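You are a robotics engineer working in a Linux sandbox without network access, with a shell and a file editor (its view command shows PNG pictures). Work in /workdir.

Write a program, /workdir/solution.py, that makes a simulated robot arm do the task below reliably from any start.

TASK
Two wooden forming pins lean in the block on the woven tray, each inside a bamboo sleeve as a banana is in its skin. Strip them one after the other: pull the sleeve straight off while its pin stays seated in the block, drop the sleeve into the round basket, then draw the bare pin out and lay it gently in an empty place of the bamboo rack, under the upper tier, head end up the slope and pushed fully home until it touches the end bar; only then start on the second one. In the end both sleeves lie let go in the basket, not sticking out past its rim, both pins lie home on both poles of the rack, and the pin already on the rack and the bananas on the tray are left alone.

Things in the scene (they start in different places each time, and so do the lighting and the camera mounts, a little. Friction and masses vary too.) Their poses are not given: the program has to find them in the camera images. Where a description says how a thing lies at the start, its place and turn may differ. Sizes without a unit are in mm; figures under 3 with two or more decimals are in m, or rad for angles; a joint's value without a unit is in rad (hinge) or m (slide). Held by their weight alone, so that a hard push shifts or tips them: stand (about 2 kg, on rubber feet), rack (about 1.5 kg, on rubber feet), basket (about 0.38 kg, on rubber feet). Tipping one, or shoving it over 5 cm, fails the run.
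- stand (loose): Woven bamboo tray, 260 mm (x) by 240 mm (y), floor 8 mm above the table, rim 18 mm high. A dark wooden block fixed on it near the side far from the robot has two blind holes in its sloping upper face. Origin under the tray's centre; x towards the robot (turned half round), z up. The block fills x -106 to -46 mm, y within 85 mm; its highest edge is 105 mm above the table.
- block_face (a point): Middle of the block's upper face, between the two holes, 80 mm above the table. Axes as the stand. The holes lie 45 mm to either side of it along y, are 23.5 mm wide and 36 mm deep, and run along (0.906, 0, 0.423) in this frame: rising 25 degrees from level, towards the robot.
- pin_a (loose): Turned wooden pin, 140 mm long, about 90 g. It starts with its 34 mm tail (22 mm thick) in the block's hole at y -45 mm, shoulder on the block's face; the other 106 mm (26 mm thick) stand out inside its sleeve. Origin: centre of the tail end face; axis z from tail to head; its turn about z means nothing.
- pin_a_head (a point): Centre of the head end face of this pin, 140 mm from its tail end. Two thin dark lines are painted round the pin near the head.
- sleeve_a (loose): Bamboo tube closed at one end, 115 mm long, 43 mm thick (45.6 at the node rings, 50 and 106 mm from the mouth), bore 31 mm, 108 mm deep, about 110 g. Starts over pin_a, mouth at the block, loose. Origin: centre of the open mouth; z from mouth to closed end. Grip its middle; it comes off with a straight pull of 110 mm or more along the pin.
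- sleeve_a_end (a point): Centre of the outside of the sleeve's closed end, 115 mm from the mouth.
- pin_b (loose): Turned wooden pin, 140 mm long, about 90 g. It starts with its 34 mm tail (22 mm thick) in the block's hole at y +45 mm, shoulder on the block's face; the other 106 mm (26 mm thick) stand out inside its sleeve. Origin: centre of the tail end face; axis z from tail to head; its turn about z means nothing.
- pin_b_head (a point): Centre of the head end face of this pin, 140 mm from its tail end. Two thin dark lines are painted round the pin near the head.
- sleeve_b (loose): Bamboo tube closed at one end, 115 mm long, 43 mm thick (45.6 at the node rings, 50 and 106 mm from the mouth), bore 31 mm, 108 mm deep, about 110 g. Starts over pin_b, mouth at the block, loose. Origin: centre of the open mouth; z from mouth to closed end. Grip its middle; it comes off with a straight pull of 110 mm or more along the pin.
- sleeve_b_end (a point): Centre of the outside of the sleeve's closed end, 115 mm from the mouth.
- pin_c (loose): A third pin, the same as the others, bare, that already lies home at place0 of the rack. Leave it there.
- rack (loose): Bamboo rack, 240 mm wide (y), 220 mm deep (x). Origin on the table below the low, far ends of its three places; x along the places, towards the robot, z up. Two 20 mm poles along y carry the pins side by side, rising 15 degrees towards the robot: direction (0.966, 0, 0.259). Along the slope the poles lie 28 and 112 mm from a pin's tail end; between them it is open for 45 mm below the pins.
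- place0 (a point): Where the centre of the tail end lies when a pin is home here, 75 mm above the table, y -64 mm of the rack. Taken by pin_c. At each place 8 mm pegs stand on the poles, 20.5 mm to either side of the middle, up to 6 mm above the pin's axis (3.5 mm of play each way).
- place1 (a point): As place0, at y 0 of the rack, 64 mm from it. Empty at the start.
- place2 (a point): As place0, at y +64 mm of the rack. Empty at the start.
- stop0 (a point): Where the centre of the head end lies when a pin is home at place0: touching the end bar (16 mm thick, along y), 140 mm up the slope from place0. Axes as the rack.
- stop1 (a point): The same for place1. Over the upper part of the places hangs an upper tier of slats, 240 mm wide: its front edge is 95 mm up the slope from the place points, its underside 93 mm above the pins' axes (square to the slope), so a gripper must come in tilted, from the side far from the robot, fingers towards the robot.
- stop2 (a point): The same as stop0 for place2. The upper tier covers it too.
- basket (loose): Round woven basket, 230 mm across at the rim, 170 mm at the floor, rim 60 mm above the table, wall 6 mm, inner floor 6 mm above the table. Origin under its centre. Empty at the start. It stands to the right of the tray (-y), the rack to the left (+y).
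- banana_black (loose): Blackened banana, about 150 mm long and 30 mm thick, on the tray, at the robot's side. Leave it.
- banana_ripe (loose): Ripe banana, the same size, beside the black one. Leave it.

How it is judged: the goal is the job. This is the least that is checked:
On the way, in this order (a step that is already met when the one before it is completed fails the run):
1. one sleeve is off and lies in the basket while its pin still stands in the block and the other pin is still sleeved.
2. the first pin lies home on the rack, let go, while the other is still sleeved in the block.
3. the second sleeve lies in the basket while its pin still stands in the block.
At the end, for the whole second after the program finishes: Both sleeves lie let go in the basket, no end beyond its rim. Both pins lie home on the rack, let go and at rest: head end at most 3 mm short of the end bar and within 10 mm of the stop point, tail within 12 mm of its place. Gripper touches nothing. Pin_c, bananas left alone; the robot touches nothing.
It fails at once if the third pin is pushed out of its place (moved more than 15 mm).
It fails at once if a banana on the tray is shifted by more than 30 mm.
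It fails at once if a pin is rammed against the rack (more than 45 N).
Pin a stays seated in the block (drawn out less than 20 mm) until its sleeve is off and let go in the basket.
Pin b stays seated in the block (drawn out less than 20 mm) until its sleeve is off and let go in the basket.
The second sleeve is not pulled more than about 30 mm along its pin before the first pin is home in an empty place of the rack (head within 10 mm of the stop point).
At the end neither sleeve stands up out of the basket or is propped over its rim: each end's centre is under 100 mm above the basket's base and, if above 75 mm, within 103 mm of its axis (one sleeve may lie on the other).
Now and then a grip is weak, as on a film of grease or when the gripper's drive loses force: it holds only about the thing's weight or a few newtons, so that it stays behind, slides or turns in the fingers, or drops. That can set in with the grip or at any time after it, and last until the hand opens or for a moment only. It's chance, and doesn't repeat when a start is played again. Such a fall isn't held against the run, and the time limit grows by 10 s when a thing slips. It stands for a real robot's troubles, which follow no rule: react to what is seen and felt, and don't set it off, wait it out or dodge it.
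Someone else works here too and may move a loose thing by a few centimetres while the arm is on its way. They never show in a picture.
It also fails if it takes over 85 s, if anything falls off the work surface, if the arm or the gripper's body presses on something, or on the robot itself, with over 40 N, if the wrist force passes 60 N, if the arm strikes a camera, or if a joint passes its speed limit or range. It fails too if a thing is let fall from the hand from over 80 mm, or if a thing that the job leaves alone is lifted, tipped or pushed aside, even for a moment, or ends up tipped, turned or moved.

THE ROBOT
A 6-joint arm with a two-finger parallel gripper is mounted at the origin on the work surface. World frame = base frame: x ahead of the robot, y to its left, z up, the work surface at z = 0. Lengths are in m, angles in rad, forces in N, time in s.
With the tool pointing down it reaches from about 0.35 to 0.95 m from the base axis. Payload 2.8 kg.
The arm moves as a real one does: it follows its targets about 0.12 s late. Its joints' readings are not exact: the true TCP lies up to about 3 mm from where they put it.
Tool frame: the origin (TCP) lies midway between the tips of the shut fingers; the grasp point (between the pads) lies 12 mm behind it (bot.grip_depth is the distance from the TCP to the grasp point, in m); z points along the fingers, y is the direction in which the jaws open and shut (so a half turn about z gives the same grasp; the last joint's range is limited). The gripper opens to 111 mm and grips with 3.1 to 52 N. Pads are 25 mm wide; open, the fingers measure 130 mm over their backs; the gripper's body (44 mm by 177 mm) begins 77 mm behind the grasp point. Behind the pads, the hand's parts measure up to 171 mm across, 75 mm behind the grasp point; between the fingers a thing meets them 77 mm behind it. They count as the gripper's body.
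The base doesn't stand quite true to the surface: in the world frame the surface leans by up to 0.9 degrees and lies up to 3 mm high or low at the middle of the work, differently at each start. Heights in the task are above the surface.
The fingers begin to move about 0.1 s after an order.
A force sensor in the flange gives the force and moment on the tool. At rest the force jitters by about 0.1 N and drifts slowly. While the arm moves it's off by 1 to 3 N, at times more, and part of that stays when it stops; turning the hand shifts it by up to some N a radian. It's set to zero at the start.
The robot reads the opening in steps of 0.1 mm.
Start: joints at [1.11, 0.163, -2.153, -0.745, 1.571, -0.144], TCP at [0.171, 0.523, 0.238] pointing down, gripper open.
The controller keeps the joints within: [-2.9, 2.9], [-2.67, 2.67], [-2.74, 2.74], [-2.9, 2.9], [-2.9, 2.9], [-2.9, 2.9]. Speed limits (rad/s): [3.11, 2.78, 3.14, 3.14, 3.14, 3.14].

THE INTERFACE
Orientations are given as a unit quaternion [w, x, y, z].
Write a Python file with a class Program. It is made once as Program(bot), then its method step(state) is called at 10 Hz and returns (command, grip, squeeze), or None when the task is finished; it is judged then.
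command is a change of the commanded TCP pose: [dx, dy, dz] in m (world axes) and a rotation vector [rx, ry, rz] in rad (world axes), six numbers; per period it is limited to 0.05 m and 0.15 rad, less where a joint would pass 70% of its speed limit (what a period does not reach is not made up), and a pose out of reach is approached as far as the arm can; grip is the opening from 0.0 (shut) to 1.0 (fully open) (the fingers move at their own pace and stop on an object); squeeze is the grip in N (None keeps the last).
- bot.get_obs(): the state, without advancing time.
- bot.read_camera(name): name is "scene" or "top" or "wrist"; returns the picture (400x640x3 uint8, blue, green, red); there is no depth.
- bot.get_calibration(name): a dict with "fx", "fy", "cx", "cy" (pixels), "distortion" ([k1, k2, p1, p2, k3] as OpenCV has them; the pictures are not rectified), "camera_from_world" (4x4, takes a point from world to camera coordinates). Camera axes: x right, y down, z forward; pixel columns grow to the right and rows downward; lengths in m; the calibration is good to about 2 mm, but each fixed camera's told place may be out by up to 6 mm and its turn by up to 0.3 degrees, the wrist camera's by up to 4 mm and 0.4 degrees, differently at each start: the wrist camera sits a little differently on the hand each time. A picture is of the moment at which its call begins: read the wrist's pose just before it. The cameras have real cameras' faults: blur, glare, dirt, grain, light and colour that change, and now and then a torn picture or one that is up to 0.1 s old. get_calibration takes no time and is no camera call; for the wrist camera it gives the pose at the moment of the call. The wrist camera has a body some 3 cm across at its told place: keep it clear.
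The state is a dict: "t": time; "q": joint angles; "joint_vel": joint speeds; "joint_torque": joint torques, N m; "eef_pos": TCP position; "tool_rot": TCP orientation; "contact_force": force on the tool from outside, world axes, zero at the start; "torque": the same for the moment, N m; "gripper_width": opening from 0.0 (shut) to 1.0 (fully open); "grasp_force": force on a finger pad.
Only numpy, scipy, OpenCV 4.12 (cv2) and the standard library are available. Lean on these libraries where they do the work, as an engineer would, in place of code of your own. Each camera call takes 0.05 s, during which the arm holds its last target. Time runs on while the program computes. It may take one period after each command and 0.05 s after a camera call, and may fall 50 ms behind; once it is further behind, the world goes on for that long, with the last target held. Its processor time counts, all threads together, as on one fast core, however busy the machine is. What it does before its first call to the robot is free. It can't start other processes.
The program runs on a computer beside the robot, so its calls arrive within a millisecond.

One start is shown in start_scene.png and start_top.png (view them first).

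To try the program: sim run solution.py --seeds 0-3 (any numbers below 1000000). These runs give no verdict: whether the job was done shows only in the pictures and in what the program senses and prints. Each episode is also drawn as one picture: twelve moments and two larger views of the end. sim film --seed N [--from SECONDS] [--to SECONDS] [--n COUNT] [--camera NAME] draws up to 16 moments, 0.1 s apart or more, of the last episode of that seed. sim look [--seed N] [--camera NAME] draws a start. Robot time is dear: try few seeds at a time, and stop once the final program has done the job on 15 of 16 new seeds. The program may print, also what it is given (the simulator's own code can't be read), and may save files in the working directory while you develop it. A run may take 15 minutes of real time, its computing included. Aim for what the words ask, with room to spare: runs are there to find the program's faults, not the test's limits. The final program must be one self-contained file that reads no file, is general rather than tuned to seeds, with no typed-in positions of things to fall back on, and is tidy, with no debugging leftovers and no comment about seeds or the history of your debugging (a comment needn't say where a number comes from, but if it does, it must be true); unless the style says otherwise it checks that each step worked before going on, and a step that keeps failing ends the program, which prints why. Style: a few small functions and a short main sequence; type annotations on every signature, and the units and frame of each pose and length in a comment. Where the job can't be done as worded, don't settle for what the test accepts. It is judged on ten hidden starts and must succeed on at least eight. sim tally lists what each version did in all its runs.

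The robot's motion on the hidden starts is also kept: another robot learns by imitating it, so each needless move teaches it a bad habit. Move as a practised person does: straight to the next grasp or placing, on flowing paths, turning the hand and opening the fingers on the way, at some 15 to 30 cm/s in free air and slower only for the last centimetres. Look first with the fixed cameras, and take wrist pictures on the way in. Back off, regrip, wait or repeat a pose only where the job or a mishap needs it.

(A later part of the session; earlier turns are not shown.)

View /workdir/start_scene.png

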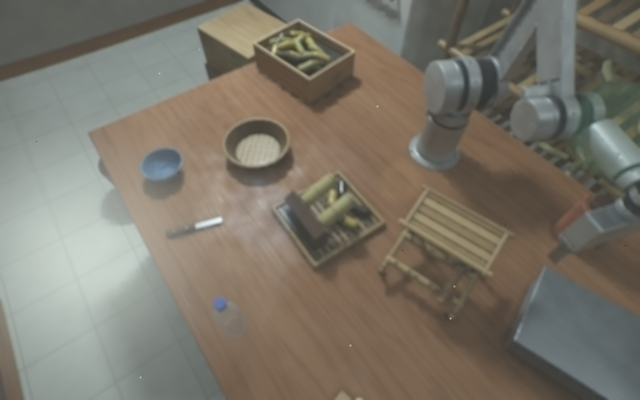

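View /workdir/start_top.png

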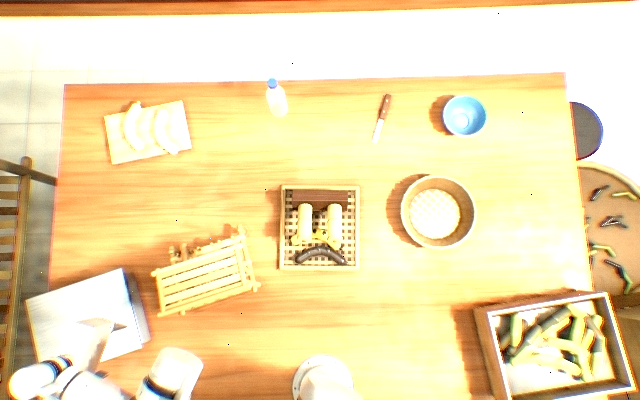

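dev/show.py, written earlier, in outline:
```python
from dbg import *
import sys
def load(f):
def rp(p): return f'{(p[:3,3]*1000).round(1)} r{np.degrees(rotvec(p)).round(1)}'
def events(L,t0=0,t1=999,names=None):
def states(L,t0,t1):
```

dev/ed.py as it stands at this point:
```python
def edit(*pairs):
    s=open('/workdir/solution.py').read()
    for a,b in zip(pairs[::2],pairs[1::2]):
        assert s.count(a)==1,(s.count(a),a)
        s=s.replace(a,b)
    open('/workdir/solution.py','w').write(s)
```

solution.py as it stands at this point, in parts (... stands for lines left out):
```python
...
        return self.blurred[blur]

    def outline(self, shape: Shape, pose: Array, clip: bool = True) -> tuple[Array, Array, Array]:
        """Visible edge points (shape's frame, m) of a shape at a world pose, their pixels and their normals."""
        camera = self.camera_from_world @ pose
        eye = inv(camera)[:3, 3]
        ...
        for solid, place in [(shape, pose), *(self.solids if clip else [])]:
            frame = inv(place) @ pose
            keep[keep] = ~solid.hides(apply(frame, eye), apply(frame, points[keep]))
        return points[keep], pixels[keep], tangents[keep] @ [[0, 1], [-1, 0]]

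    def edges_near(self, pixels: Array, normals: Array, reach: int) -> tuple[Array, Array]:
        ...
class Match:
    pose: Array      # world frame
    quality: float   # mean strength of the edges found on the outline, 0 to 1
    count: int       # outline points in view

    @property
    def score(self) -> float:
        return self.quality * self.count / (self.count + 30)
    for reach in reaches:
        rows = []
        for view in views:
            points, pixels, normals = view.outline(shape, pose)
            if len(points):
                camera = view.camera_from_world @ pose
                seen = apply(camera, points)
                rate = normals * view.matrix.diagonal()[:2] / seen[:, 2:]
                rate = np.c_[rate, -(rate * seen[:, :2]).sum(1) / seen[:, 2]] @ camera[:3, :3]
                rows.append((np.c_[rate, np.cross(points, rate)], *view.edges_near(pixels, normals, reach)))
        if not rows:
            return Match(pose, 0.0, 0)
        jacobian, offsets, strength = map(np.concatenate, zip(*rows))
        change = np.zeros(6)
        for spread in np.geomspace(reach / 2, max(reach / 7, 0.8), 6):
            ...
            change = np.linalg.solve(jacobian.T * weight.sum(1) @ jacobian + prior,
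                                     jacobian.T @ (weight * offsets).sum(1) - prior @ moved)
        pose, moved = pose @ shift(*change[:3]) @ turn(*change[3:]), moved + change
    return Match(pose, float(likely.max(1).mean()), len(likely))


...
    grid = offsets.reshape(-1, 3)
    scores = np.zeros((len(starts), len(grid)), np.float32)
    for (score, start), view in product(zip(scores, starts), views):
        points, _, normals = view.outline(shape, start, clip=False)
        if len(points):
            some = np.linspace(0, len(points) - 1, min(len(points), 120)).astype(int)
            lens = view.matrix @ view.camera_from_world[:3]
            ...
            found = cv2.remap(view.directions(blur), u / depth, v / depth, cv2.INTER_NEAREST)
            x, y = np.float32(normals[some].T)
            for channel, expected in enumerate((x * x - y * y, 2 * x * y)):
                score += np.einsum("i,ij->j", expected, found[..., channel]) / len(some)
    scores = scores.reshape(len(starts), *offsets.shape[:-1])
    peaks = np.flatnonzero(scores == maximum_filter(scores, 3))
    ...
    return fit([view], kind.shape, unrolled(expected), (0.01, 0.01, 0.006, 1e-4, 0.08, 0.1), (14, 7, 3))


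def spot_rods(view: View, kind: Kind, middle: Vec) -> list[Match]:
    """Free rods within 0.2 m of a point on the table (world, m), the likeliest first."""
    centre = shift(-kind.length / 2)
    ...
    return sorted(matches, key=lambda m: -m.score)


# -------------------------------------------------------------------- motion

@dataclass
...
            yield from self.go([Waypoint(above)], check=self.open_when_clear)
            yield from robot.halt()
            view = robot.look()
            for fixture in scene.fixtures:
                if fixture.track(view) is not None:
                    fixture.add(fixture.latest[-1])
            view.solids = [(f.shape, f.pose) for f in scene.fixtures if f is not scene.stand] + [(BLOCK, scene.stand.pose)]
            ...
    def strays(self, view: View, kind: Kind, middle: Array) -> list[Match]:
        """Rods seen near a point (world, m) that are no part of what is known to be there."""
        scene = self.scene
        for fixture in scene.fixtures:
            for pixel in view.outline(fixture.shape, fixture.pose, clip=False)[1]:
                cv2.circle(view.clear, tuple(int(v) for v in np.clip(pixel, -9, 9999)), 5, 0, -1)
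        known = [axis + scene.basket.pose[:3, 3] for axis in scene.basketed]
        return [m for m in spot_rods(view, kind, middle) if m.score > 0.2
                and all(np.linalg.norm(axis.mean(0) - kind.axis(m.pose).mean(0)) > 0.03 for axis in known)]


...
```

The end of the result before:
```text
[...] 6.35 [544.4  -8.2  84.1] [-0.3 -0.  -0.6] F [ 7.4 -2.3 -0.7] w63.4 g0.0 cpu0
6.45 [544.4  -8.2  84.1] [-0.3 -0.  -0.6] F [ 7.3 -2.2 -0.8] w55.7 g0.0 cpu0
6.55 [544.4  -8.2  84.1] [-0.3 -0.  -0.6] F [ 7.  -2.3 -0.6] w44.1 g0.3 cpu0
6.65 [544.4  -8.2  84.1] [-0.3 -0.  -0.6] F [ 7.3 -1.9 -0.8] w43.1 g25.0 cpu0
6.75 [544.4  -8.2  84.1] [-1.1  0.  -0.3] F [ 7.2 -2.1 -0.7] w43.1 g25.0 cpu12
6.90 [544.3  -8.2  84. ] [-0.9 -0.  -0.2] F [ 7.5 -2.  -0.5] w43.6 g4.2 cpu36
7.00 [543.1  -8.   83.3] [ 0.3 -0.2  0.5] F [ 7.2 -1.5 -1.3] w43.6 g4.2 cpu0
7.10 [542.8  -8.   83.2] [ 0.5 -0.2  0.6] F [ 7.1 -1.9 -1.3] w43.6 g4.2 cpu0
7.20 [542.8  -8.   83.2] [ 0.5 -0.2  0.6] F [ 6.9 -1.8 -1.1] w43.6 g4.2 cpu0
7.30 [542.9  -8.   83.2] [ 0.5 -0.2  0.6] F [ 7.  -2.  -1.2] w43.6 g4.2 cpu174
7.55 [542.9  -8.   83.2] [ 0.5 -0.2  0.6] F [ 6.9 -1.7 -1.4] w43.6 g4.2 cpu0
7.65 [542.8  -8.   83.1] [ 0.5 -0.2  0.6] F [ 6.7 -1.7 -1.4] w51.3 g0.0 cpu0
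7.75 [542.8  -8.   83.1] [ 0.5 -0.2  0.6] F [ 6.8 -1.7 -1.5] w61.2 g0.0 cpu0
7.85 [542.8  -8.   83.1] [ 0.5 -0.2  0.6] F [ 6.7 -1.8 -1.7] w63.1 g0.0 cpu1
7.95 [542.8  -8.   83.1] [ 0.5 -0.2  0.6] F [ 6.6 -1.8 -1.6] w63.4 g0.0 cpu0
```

```bash
cd /workdir/dev; python3 - <<'E'
from show import *
ims=[]
for f,ids in(('10511',(63,65,66)),('10512',(51,)),('10515',(48,53,54,69)),('10516',(55,72,146,159))):
    L=load('17436_'+f);ims+=[cv2.imdecode(L['pics'][i][3],1) for i in ids]
mont(ims,3,'../pics/z.png')
E
python3 show.py s 17436_10516 58 60.5
```

View /workdir/pics/z.png

View /workdir/pics/film_26_5.png

View /workdir/pics/film_26_9.png

```text
58.08 [540.3 -51.8  46.6] [-1.6  0.6 -6.9] F [ 2.6  1.6 -0. ] w48.0 g0.0 cpu15
58.17 [540.4 -51.8  44.4] [-2.5  1.  -7.7] F [2.5 2.1 0.8] w48.0 g0.0 cpu14
58.33 [539.  -51.3  40. ] [-1.6  0.8 -5.2] F [3.2 1.5 6.2] w48.0 g2.8 cpu12
58.42 [539.8 -51.7  39. ] [0. 0. 0.] F [-4.9 -2.5 35.7] w48.0 g17.5 cpu17
58.58 [541.3 -52.5  39. ] [-1.5  0.8 -0.1] F [-6.7 -3.9 41.4] w48.1 g20.0 cpu0
58.67 [541.3 -52.5  39. ] [-1.4  0.9 -0.1] F [-5.7 -2.1 40.4] w48.1 g19.7 cpu0
58.77 [541.3 -52.6  39.1] [-1.4  1.  -0.1] F [-4.9 -1.5 40.4] w48.1 g19.6 cpu0
58.88 [541.3 -52.6  39. ] [-1.4  1.  -0.1] F [-5.  -1.5 40.2] w48.1 g19.6 cpu0
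58.98 [541.3 -52.6  39. ] [0. 0. 0.] F [-5.2 -1.4 40.4] w48.1 g19.6 cpu6
59.08 [541.3 -52.7  39.1] [-0.1  0.1 -0. ] F [-5.7 -0.8 36.9] w48.1 g18.1 cpu0
59.17 [542.  -53.1  39.4] [-0.7  0.5 -0.4] F [-4.7 -1.6 26.6] w48.1 g13.2 cpu1
59.27 [542.2 -53.2  39.5] [-0.9  0.6 -0.5] F [-4.7 -1.2 24.8] w48.1 g12.5 cpu1
59.38 [542.2 -53.2  39.6] [-1.   0.6 -0.5] F [-4.5 -1.1 25. ] w48.1 g12.3 cpu0
59.48 [542.2 -53.2  39.6] [-0.4  0.3  1.7] F [-4.6 -1.2 24.7] w48.1 g12.3 cpu6
59.58 [542.2 -53.2  39.6] [ 1.  -0.3  7.2] F [-4.6 -1.  24.8] w48.1 g12.3 cpu0
59.67 [542.2 -53.2  39.7] [ 3.4 -1.4 18. ] F [-2.  -1.3 16. ] w48.1 g8.3 cpu2
59.77 [539.2 -52.3  40.9] [0. 0. 0.] F [ 1.9  0.5 -1.4] w48.0 g0.1 cpu1
59.88 [540.1 -52.5  47.7] [-0.9  0.2 -6.8] F [3.5 1.6 1.5] w48.0 g0.0 cpu0
59.98 [542.3 -53.1  47.9] [-3.1  0.8 -7. ] F [2.6 1.2 0.6] w48.0 g0.0 cpu0
60.08 [541.8 -52.9  44.1] [-2.6  0.6 -3.3] F [1.8 1.3 0.7] w48.0 g0.0 cpu0
60.17 [540.2 -51.9  42.1] [-1.1 -0.4 -1.3] F [2.5 2.  0. ] w48.0 g0.0 cpu2
60.27 [540.1 -51.7  42.1] [-0.3 -0.8  1. ] F [ 3.   1.9 -0.4] w48.0 g0.0 cpu8
60.38 [540.  -51.7  42. ] [ 1.2 -1.5  6.6] F [ 2.8  1.8 -0.1] w48.0 g0.0 cpu0
60.48 [539.9 -51.7  42. ] [ 3.7 -2.5 17.5] F [ 3.1  2.  -0.2] w48.0 g0.0 cpu0
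```

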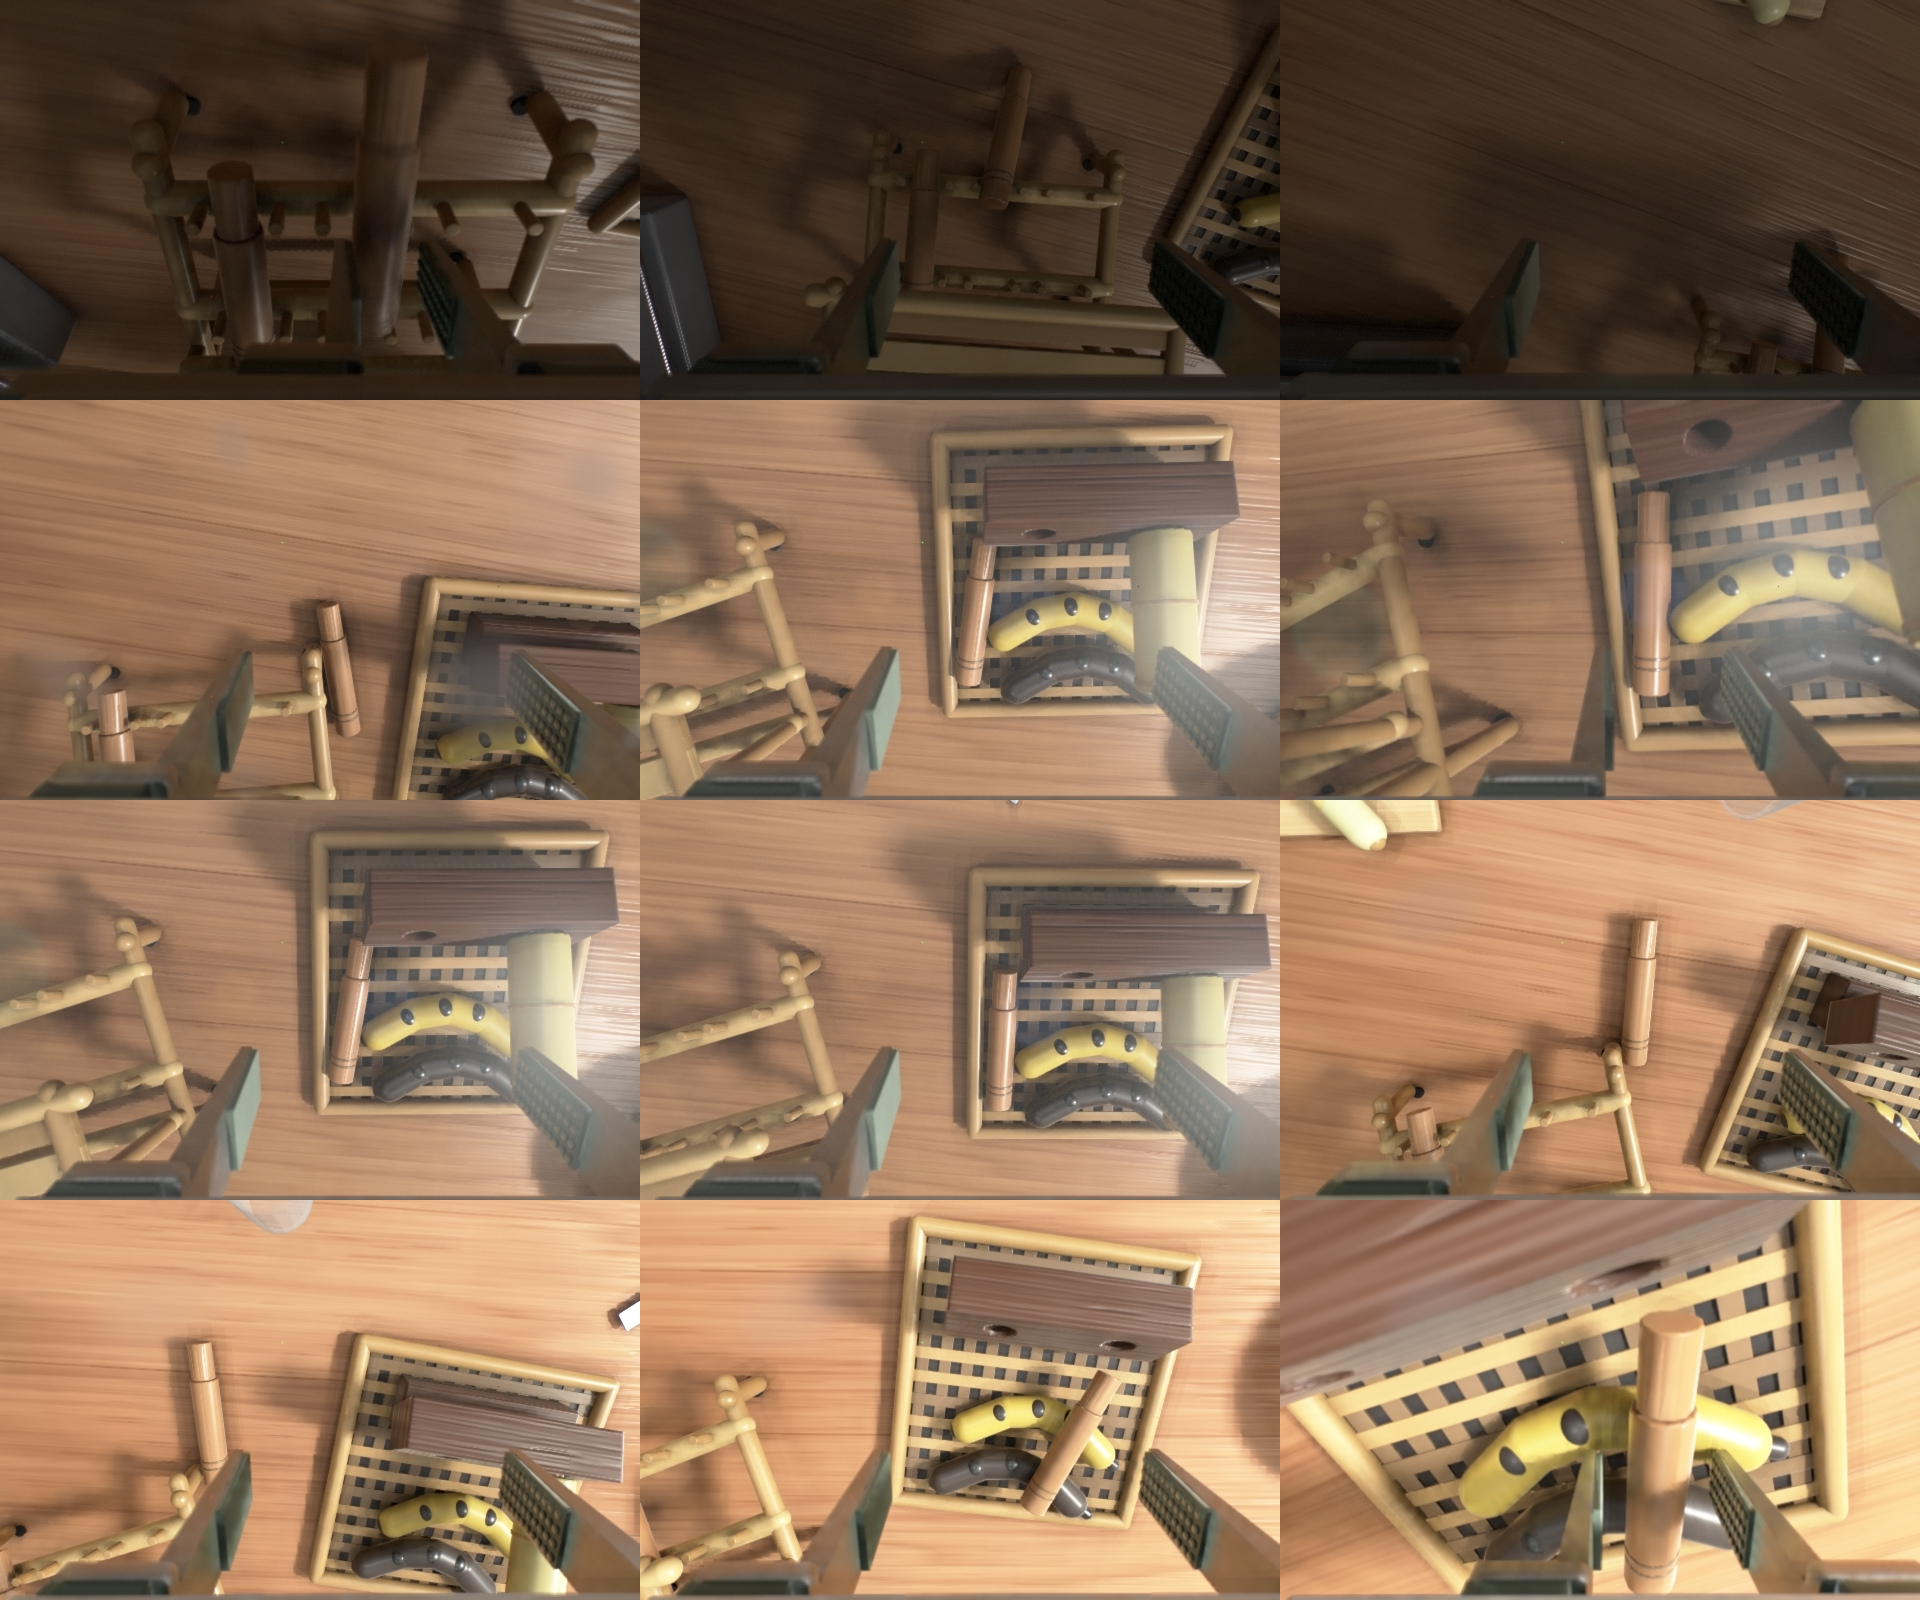

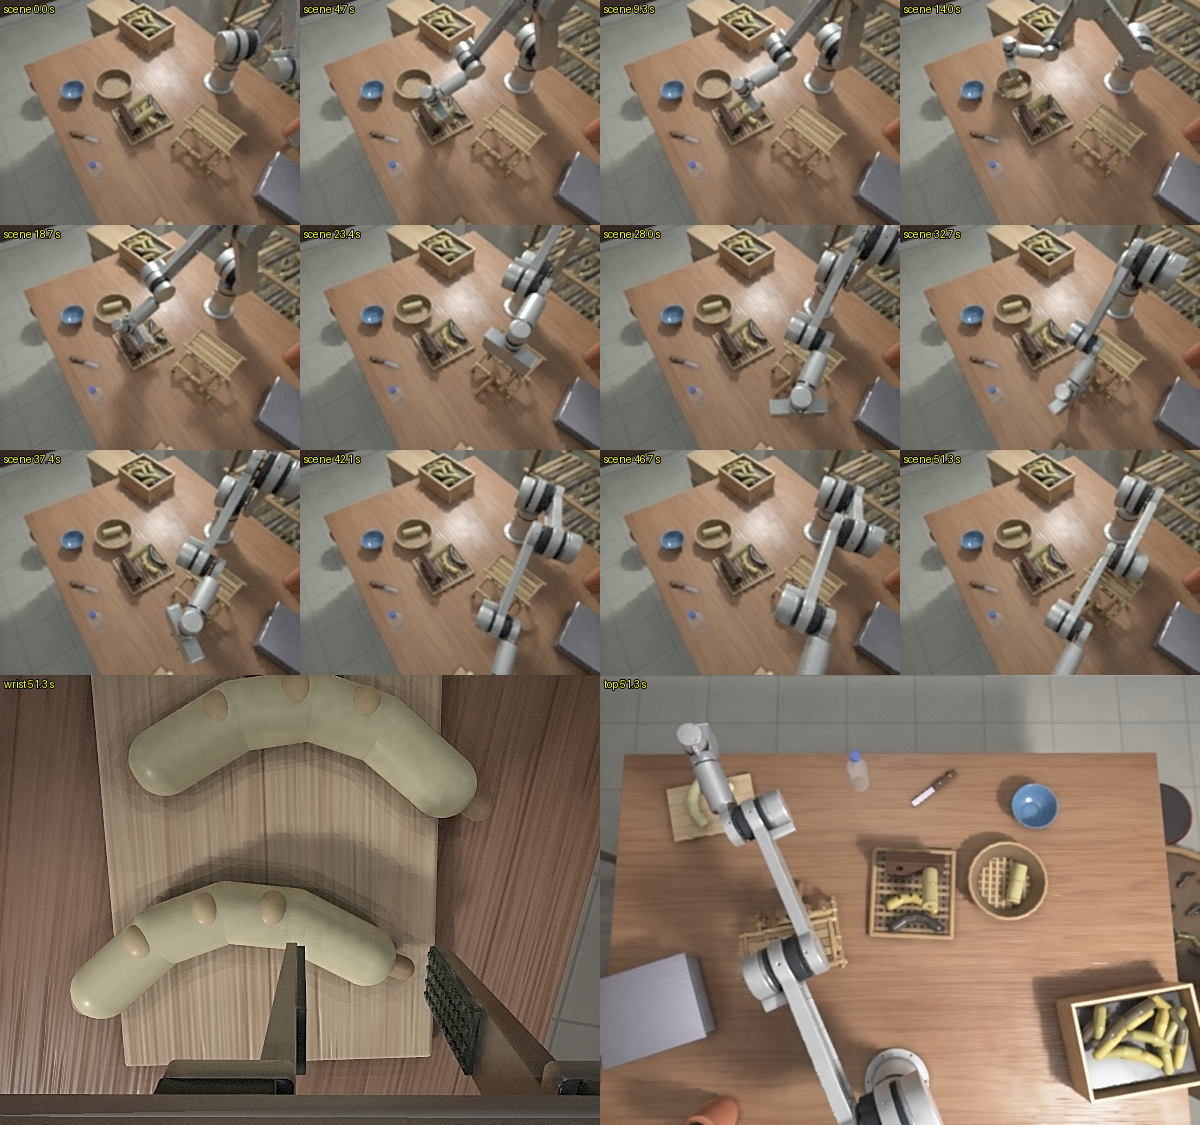

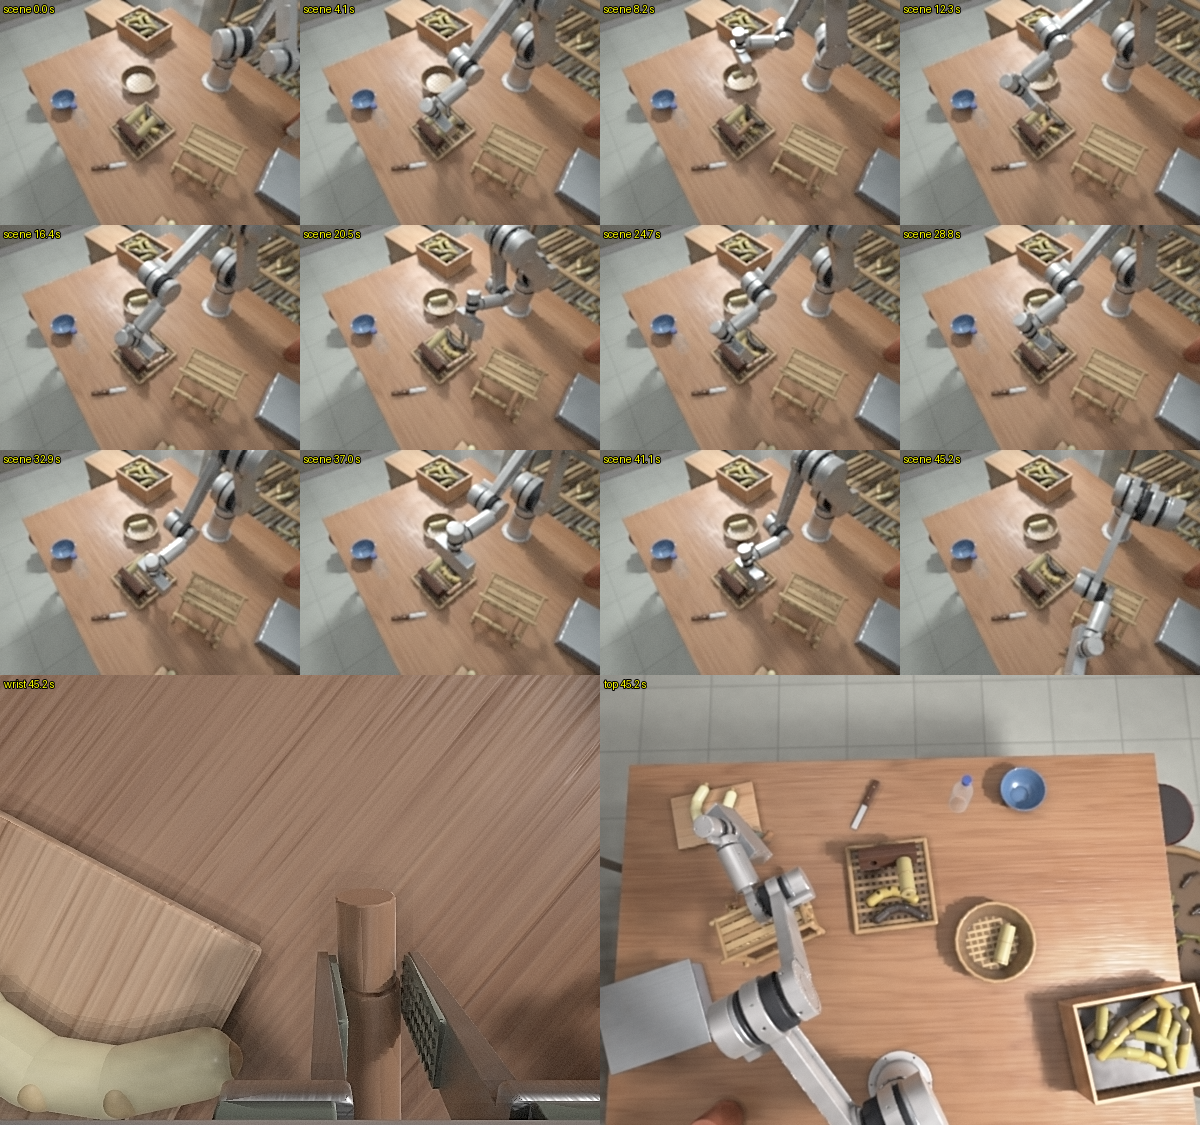

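```bash
cd /workdir/dev; python3 - <<'E'
from ed import edit
s=open('/workdir/solution.py').read()
def between(a,b): i=s.index(a);return s[i:s.index(b,i)]
edit(
'''    count: int       # outline points in view
''','''    count: int       # outline points in view
    both: float = 0  # like quality, but high only if edges along and across the x axis are both found
''',
'''        """Visible edge points (shape's frame, m) of a shape at a world pose, their pixels and their normals."""''',
'''        """The edges of a shape at a world pose that are in view: their rows (with the points moved
        onto the outline), their pixels and their normals in the picture."""''',
'''        return points[keep], pixels[keep]''','''        return np.c_[points, along][keep], pixels[keep]''',
'''            points, pixels, normals = view.outline(shape, pose)
            if len(points):
                camera = view.camera_from_world @ pose
''','''            edges, pixels, normals = view.outline(shape, pose)
            if len(edges):
                points, camera = edges[:, :3], view.camera_from_world @ pose
''',
'''                rows.append((np.c_[rate, np.cross(points, rate)], *view.edges_near(pixels, normals, reach)))''',
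'''                rows.append((np.c_[rate, np.cross(points, rate)], np.abs(edges[:, 3]) > 0.7,
                             *view.edges_near(pixels, normals, reach)))''',
'''        jacobian, offsets, strength =''','''        jacobian, along, offsets, strength =''',
'''    return Match(pose, float(likely.max(1).mean()), len(likely))''','''    found = likely.max(1)
    both = np.sqrt(np.prod([found[part].sum() / (part.sum() + 10) for part in (along, ~along)]))
    return Match(pose, float(found.mean()), len(found), float(both))''',
'''        points, _, normals = view.outline(shape, start, clip=False)
''','''        edges, _, normals = view.outline(shape, start, clip=False)
        points = edges[:, :3]
''',
'''                score += np.einsum("i,ij->j", expected, found[..., channel]) / len(some)''',
'''                # Less the mean, so that wood grain, which runs one way all over, earns nothing.
                score += np.einsum("i,ij->j", expected - expected.mean(), found[..., channel]) / len(some)''',
between('def spot_rods','# -------------------------------------------------------------------- motion'),
'''def spot_rods(view: View, kind: Kind, middle: Array) -> list[Match]:
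    """Free rods within about 0.2 m of a point on the table (world, m), the likeliest first."""
    centre = shift(-kind.length / 2)
    matches = []
    for lift, pitches, slack in ((0.003, [0], (0.01, 0.01, 0.004, 1e-4, 0.02, 0.1)),          # flat on the ground
                                 (0.035, [0, -20, 20, -35, 35], (0.01, 0.01, 0.02, 1e-4, 0.15, 0.1))):   # propped up
        starts = [shift(*middle) @ shift(z=kind.radius + lift) @ turn(z=yaw * DEG) @ centre for yaw in range(0, 180, 6)]
        for guess in search([view], kind.shape, starts, lattice((0.2, 0, 0), (0, 0.24, 0), 0.005), blur=2.5, keep=6):
            poses = [guess @ inv(centre) @ turn(z=flip) @ turn(y=pitch * DEG) @ centre
                     for flip, pitch in product((0, np.pi), pitches)]
            matches += [(fit([view], kind.shape, pose, slack, (8, 4)), slack) for pose in poses]
    matches.sort(key=lambda entry: -entry[0].both)
    polished = [max((fit([view], kind.shape, match.pose @ shift(x), slack, (6, 4, 3)) for x in (0, -0.007, 0.007, -0.02, 0.02)),
                    key=lambda m: m.both) for match, slack in matches[:8]]
    return sorted(polished, key=lambda m: -m.both)


''',
between('        for fixture in scene.fixtures:\n            for pixel','        known = [axis'),
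'''        view.cover(apply(scene.rack.pose @ RACK_SLOPE, list(product((0.093, 0.223), (-0.118, 0.118), [0.101]))))
        view.cover(apply(scene.stand.pose, BLOCK.edges[:, :3]))
        for fixture in scene.fixtures:
            edges, pixels, normals = view.outline(fixture.shape, fixture.pose, clip=False)
            for pixel, normal in zip(np.clip(pixels, -99, 9999), normals):
                half = 6 * np.array([-normal[1], normal[0]])
                cv2.line(view.clear, np.int32(pixel - half), np.int32(pixel + half), 0, 5)
        view.blurred.clear()
''',
'''if m.score > 0.2
''','''if m.both > 0.25
''',
)
E
cat > t7.py <<'E'
from show import *
import time
ims=[]
for f in sys.argv[1:]:
    L=load(f);P={};done=set();laid=0;hole=0
    for t,n,i,a in L['ev']:
        if n in('stand','rack','basket') and a['q']>.25 and a['n']>60: P[n]=a['pose']
        if n=='FIND': kind=PIN if a[0]=='pin' else SLEEVE
        if n=='laid': laid+=1
        if n=='_rods' and i not in done and not(f.endswith('512') and done) and len(done)<4:
            done.add(i);_,s,c,b=L['pics'][i];tcp=toolpose(s);im=cv2.imdecode(b,1)
            v=View(im,c,tcp);v.camera_from_world=a['cam'];v.clear[-45:]=0;w=s['gripper_width']*.111
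            for side in(-1,1): v.cover(apply(tcp,[(x,side*(w/2+y*MM),z*MM) for x in(-.014,.014) for y,z in((-1.5,2),(9,2),(-1.5,-90),(15,-90))]))
            sc=Scene.__new__(Scene);cont={} if laid else {.045:SLEEVE}
            if kind is SLEEVE: cont[HOLES[min(laid,1)]]=PIN
            for k,sh in(('stand',stand_shape(cont)),('rack',rack_shape()),('basket',basket_shape())):
                x=Fixture.__new__(Fixture);x.pose=P[k];x.shape=sh;setattr(sc,k,x)
            if laid: add_pin(sc.rack.shape,sc.home(0,OWN))
            sc.fixtures=(sc.stand,sc.rack,sc.basket);sc.basketed=[]
            j=Job.__new__(Job);j.scene=sc
            v.solids=[(x.shape,x.pose) for x in sc.fixtures if x is not sc.stand]+[(BLOCK,sc.stand.pose)]
            mid=sc.table(*(tcp@shift(-.04))[:2,3]);t0=time.time()
            hook=[];V_sp=V.spot_rods
            V.spot_rods=lambda *a:(hook.extend(V_sp(*a)),hook)[1]
            ms=j.strays(v,kind,mid);V.spot_rods=V_sp
            print(f,i,f'{time.time()-t0:.1f}s',[f'{m.both:.2f}' for m in hook],pp(hook[0].pose))
            v.clear[:]=1;o=draw(v,im,[(kind.shape,m.pose) for m in hook[:1]],1);cv2.putText(o,f'{f} {i} {hook[0].both:.2f}',(5,20),0,.7,(0,0,255),2);ims.append(cv2.resize(o,None,fx=.75,fy=.75,interpolation=cv2.INTER_AREA))
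mont(ims,4,'../pics/z.png')
E
OPENBLAS_NUM_THREADS=1 python3 t7.py 17436_10511 17436_10512 17436_10515 17436_10516 17154 17200
```

View /workdir/pics/z.png

```text
17436_10511 65 2.6s ['0.29', '0.27', '0.26', '0.26', '0.25', '0.24', '0.23', '0.22'] [502.4  53.4  19.8] yaw 90.0 tilt [ 0. -0.]
17436_10511 66 2.0s ['0.18', '0.18', '0.17', '0.16', '0.15', '0.15', '0.14', '0.14'] [481.8 294.3  83.9] yaw 4.3 tilt [24.8  2.6]
17436_10511 86 2.4s ['0.35', '0.34', '0.31', '0.30', '0.27', '0.26', '0.25', '0.24'] [750.4 486.  101.8] yaw 97.2 tilt [-6.5 30.4]
17436_10511 108 2.5s ['0.26', '0.23', '0.21', '0.20', '0.20', '0.19', '0.19', '0.18'] [739.4 662.4  31.9] yaw 9.1 tilt [-6.2 -0.4]
17436_10512 51 2.7s ['0.28', '0.25', '0.25', '0.25', '0.24', '0.23', '0.23', '0.23'] [604.2 227.8  14.4] yaw 199.0 tilt [-0.4 -0.1]
17436_10515 48 1.6s ['0.23', '0.22', '0.21', '0.21', '0.20', '0.19', '0.19', '0.18'] [575.   98.9  65.2] yaw 269.8 tilt [  0.  -18.1]
17436_10515 54 1.9s ['0.42', '0.27', '0.24', '0.23', '0.23', '0.21', '0.21', '0.20'] [620.5 100.8  11.7] yaw 178.1 tilt [-0.5  0. ]
17436_10515 69 1.6s ['0.33', '0.27', '0.27', '0.26', '0.25', '0.23', '0.22', '0.22'] [661.1 129.1  28. ] yaw 184.9 tilt [7.4 0.3]
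17436_10515 83 1.4s ['0.32', '0.32', '0.28', '0.28', '0.28', '0.25', '0.24', '0.23'] [661.9 131.1  56.6] yaw 185.4 tilt [4.  0.4]
17436_10516 55 2.0s ['0.34', '0.32', '0.32', '0.29', '0.28', '0.28', '0.27', '0.26'] [723.6 129.6  16.9] yaw 263.5 tilt [ 2.7 25.1]
17436_10516 72 1.4s ['0.29', '0.29', '0.25', '0.24', '0.22', '0.22', '0.21', '0.20'] [629.1 119.4  44. ] yaw 264.5 tilt [0.2 1.1]
17436_10516 146 1.4s ['0.26', '0.23', '0.23', '0.22', '0.21', '0.21', '0.18', '0.18'] [576.7 -43.2  54.4] yaw 80.9 tilt [ -1.7 -13.6]
17436_10516 161 1.3s ['0.36', '0.33', '0.31', '0.25', '0.23', '0.23', '0.21', '0.19'] [606.9 -83.4  50. ] yaw 155.3 tilt [-0.9  0.4]
17154 57 1.6s ['0.31', '0.31', '0.29', '0.29', '0.25', '0.22', '0.21', '0.20'] [734.9 161.7  35.3] yaw 171.7 tilt [ 6.7 -1.3]
17154 109 2.0s ['0.50', '0.47', '0.44', '0.41', '0.41', '0.39', '0.36', '0.34'] [ 583.7 -441.3   19.3] yaw 162.7 tilt [ 1.1 -0.4]
17200 27 2.0s ['0.40', '0.40', '0.33', '0.32', '0.26', '0.25', '0.25', '0.25'] [ 572.3 -322.5   23.3] yaw 170.3 tilt [28.3 -6.1]
17200 108 2.1s ['0.48', '0.48', '0.46', '0.46', '0.42', '0.41', '0.41', '0.41'] [ 537.3 -193.5   30.2] yaw 172.0 tilt [-4.6  1.7]
```

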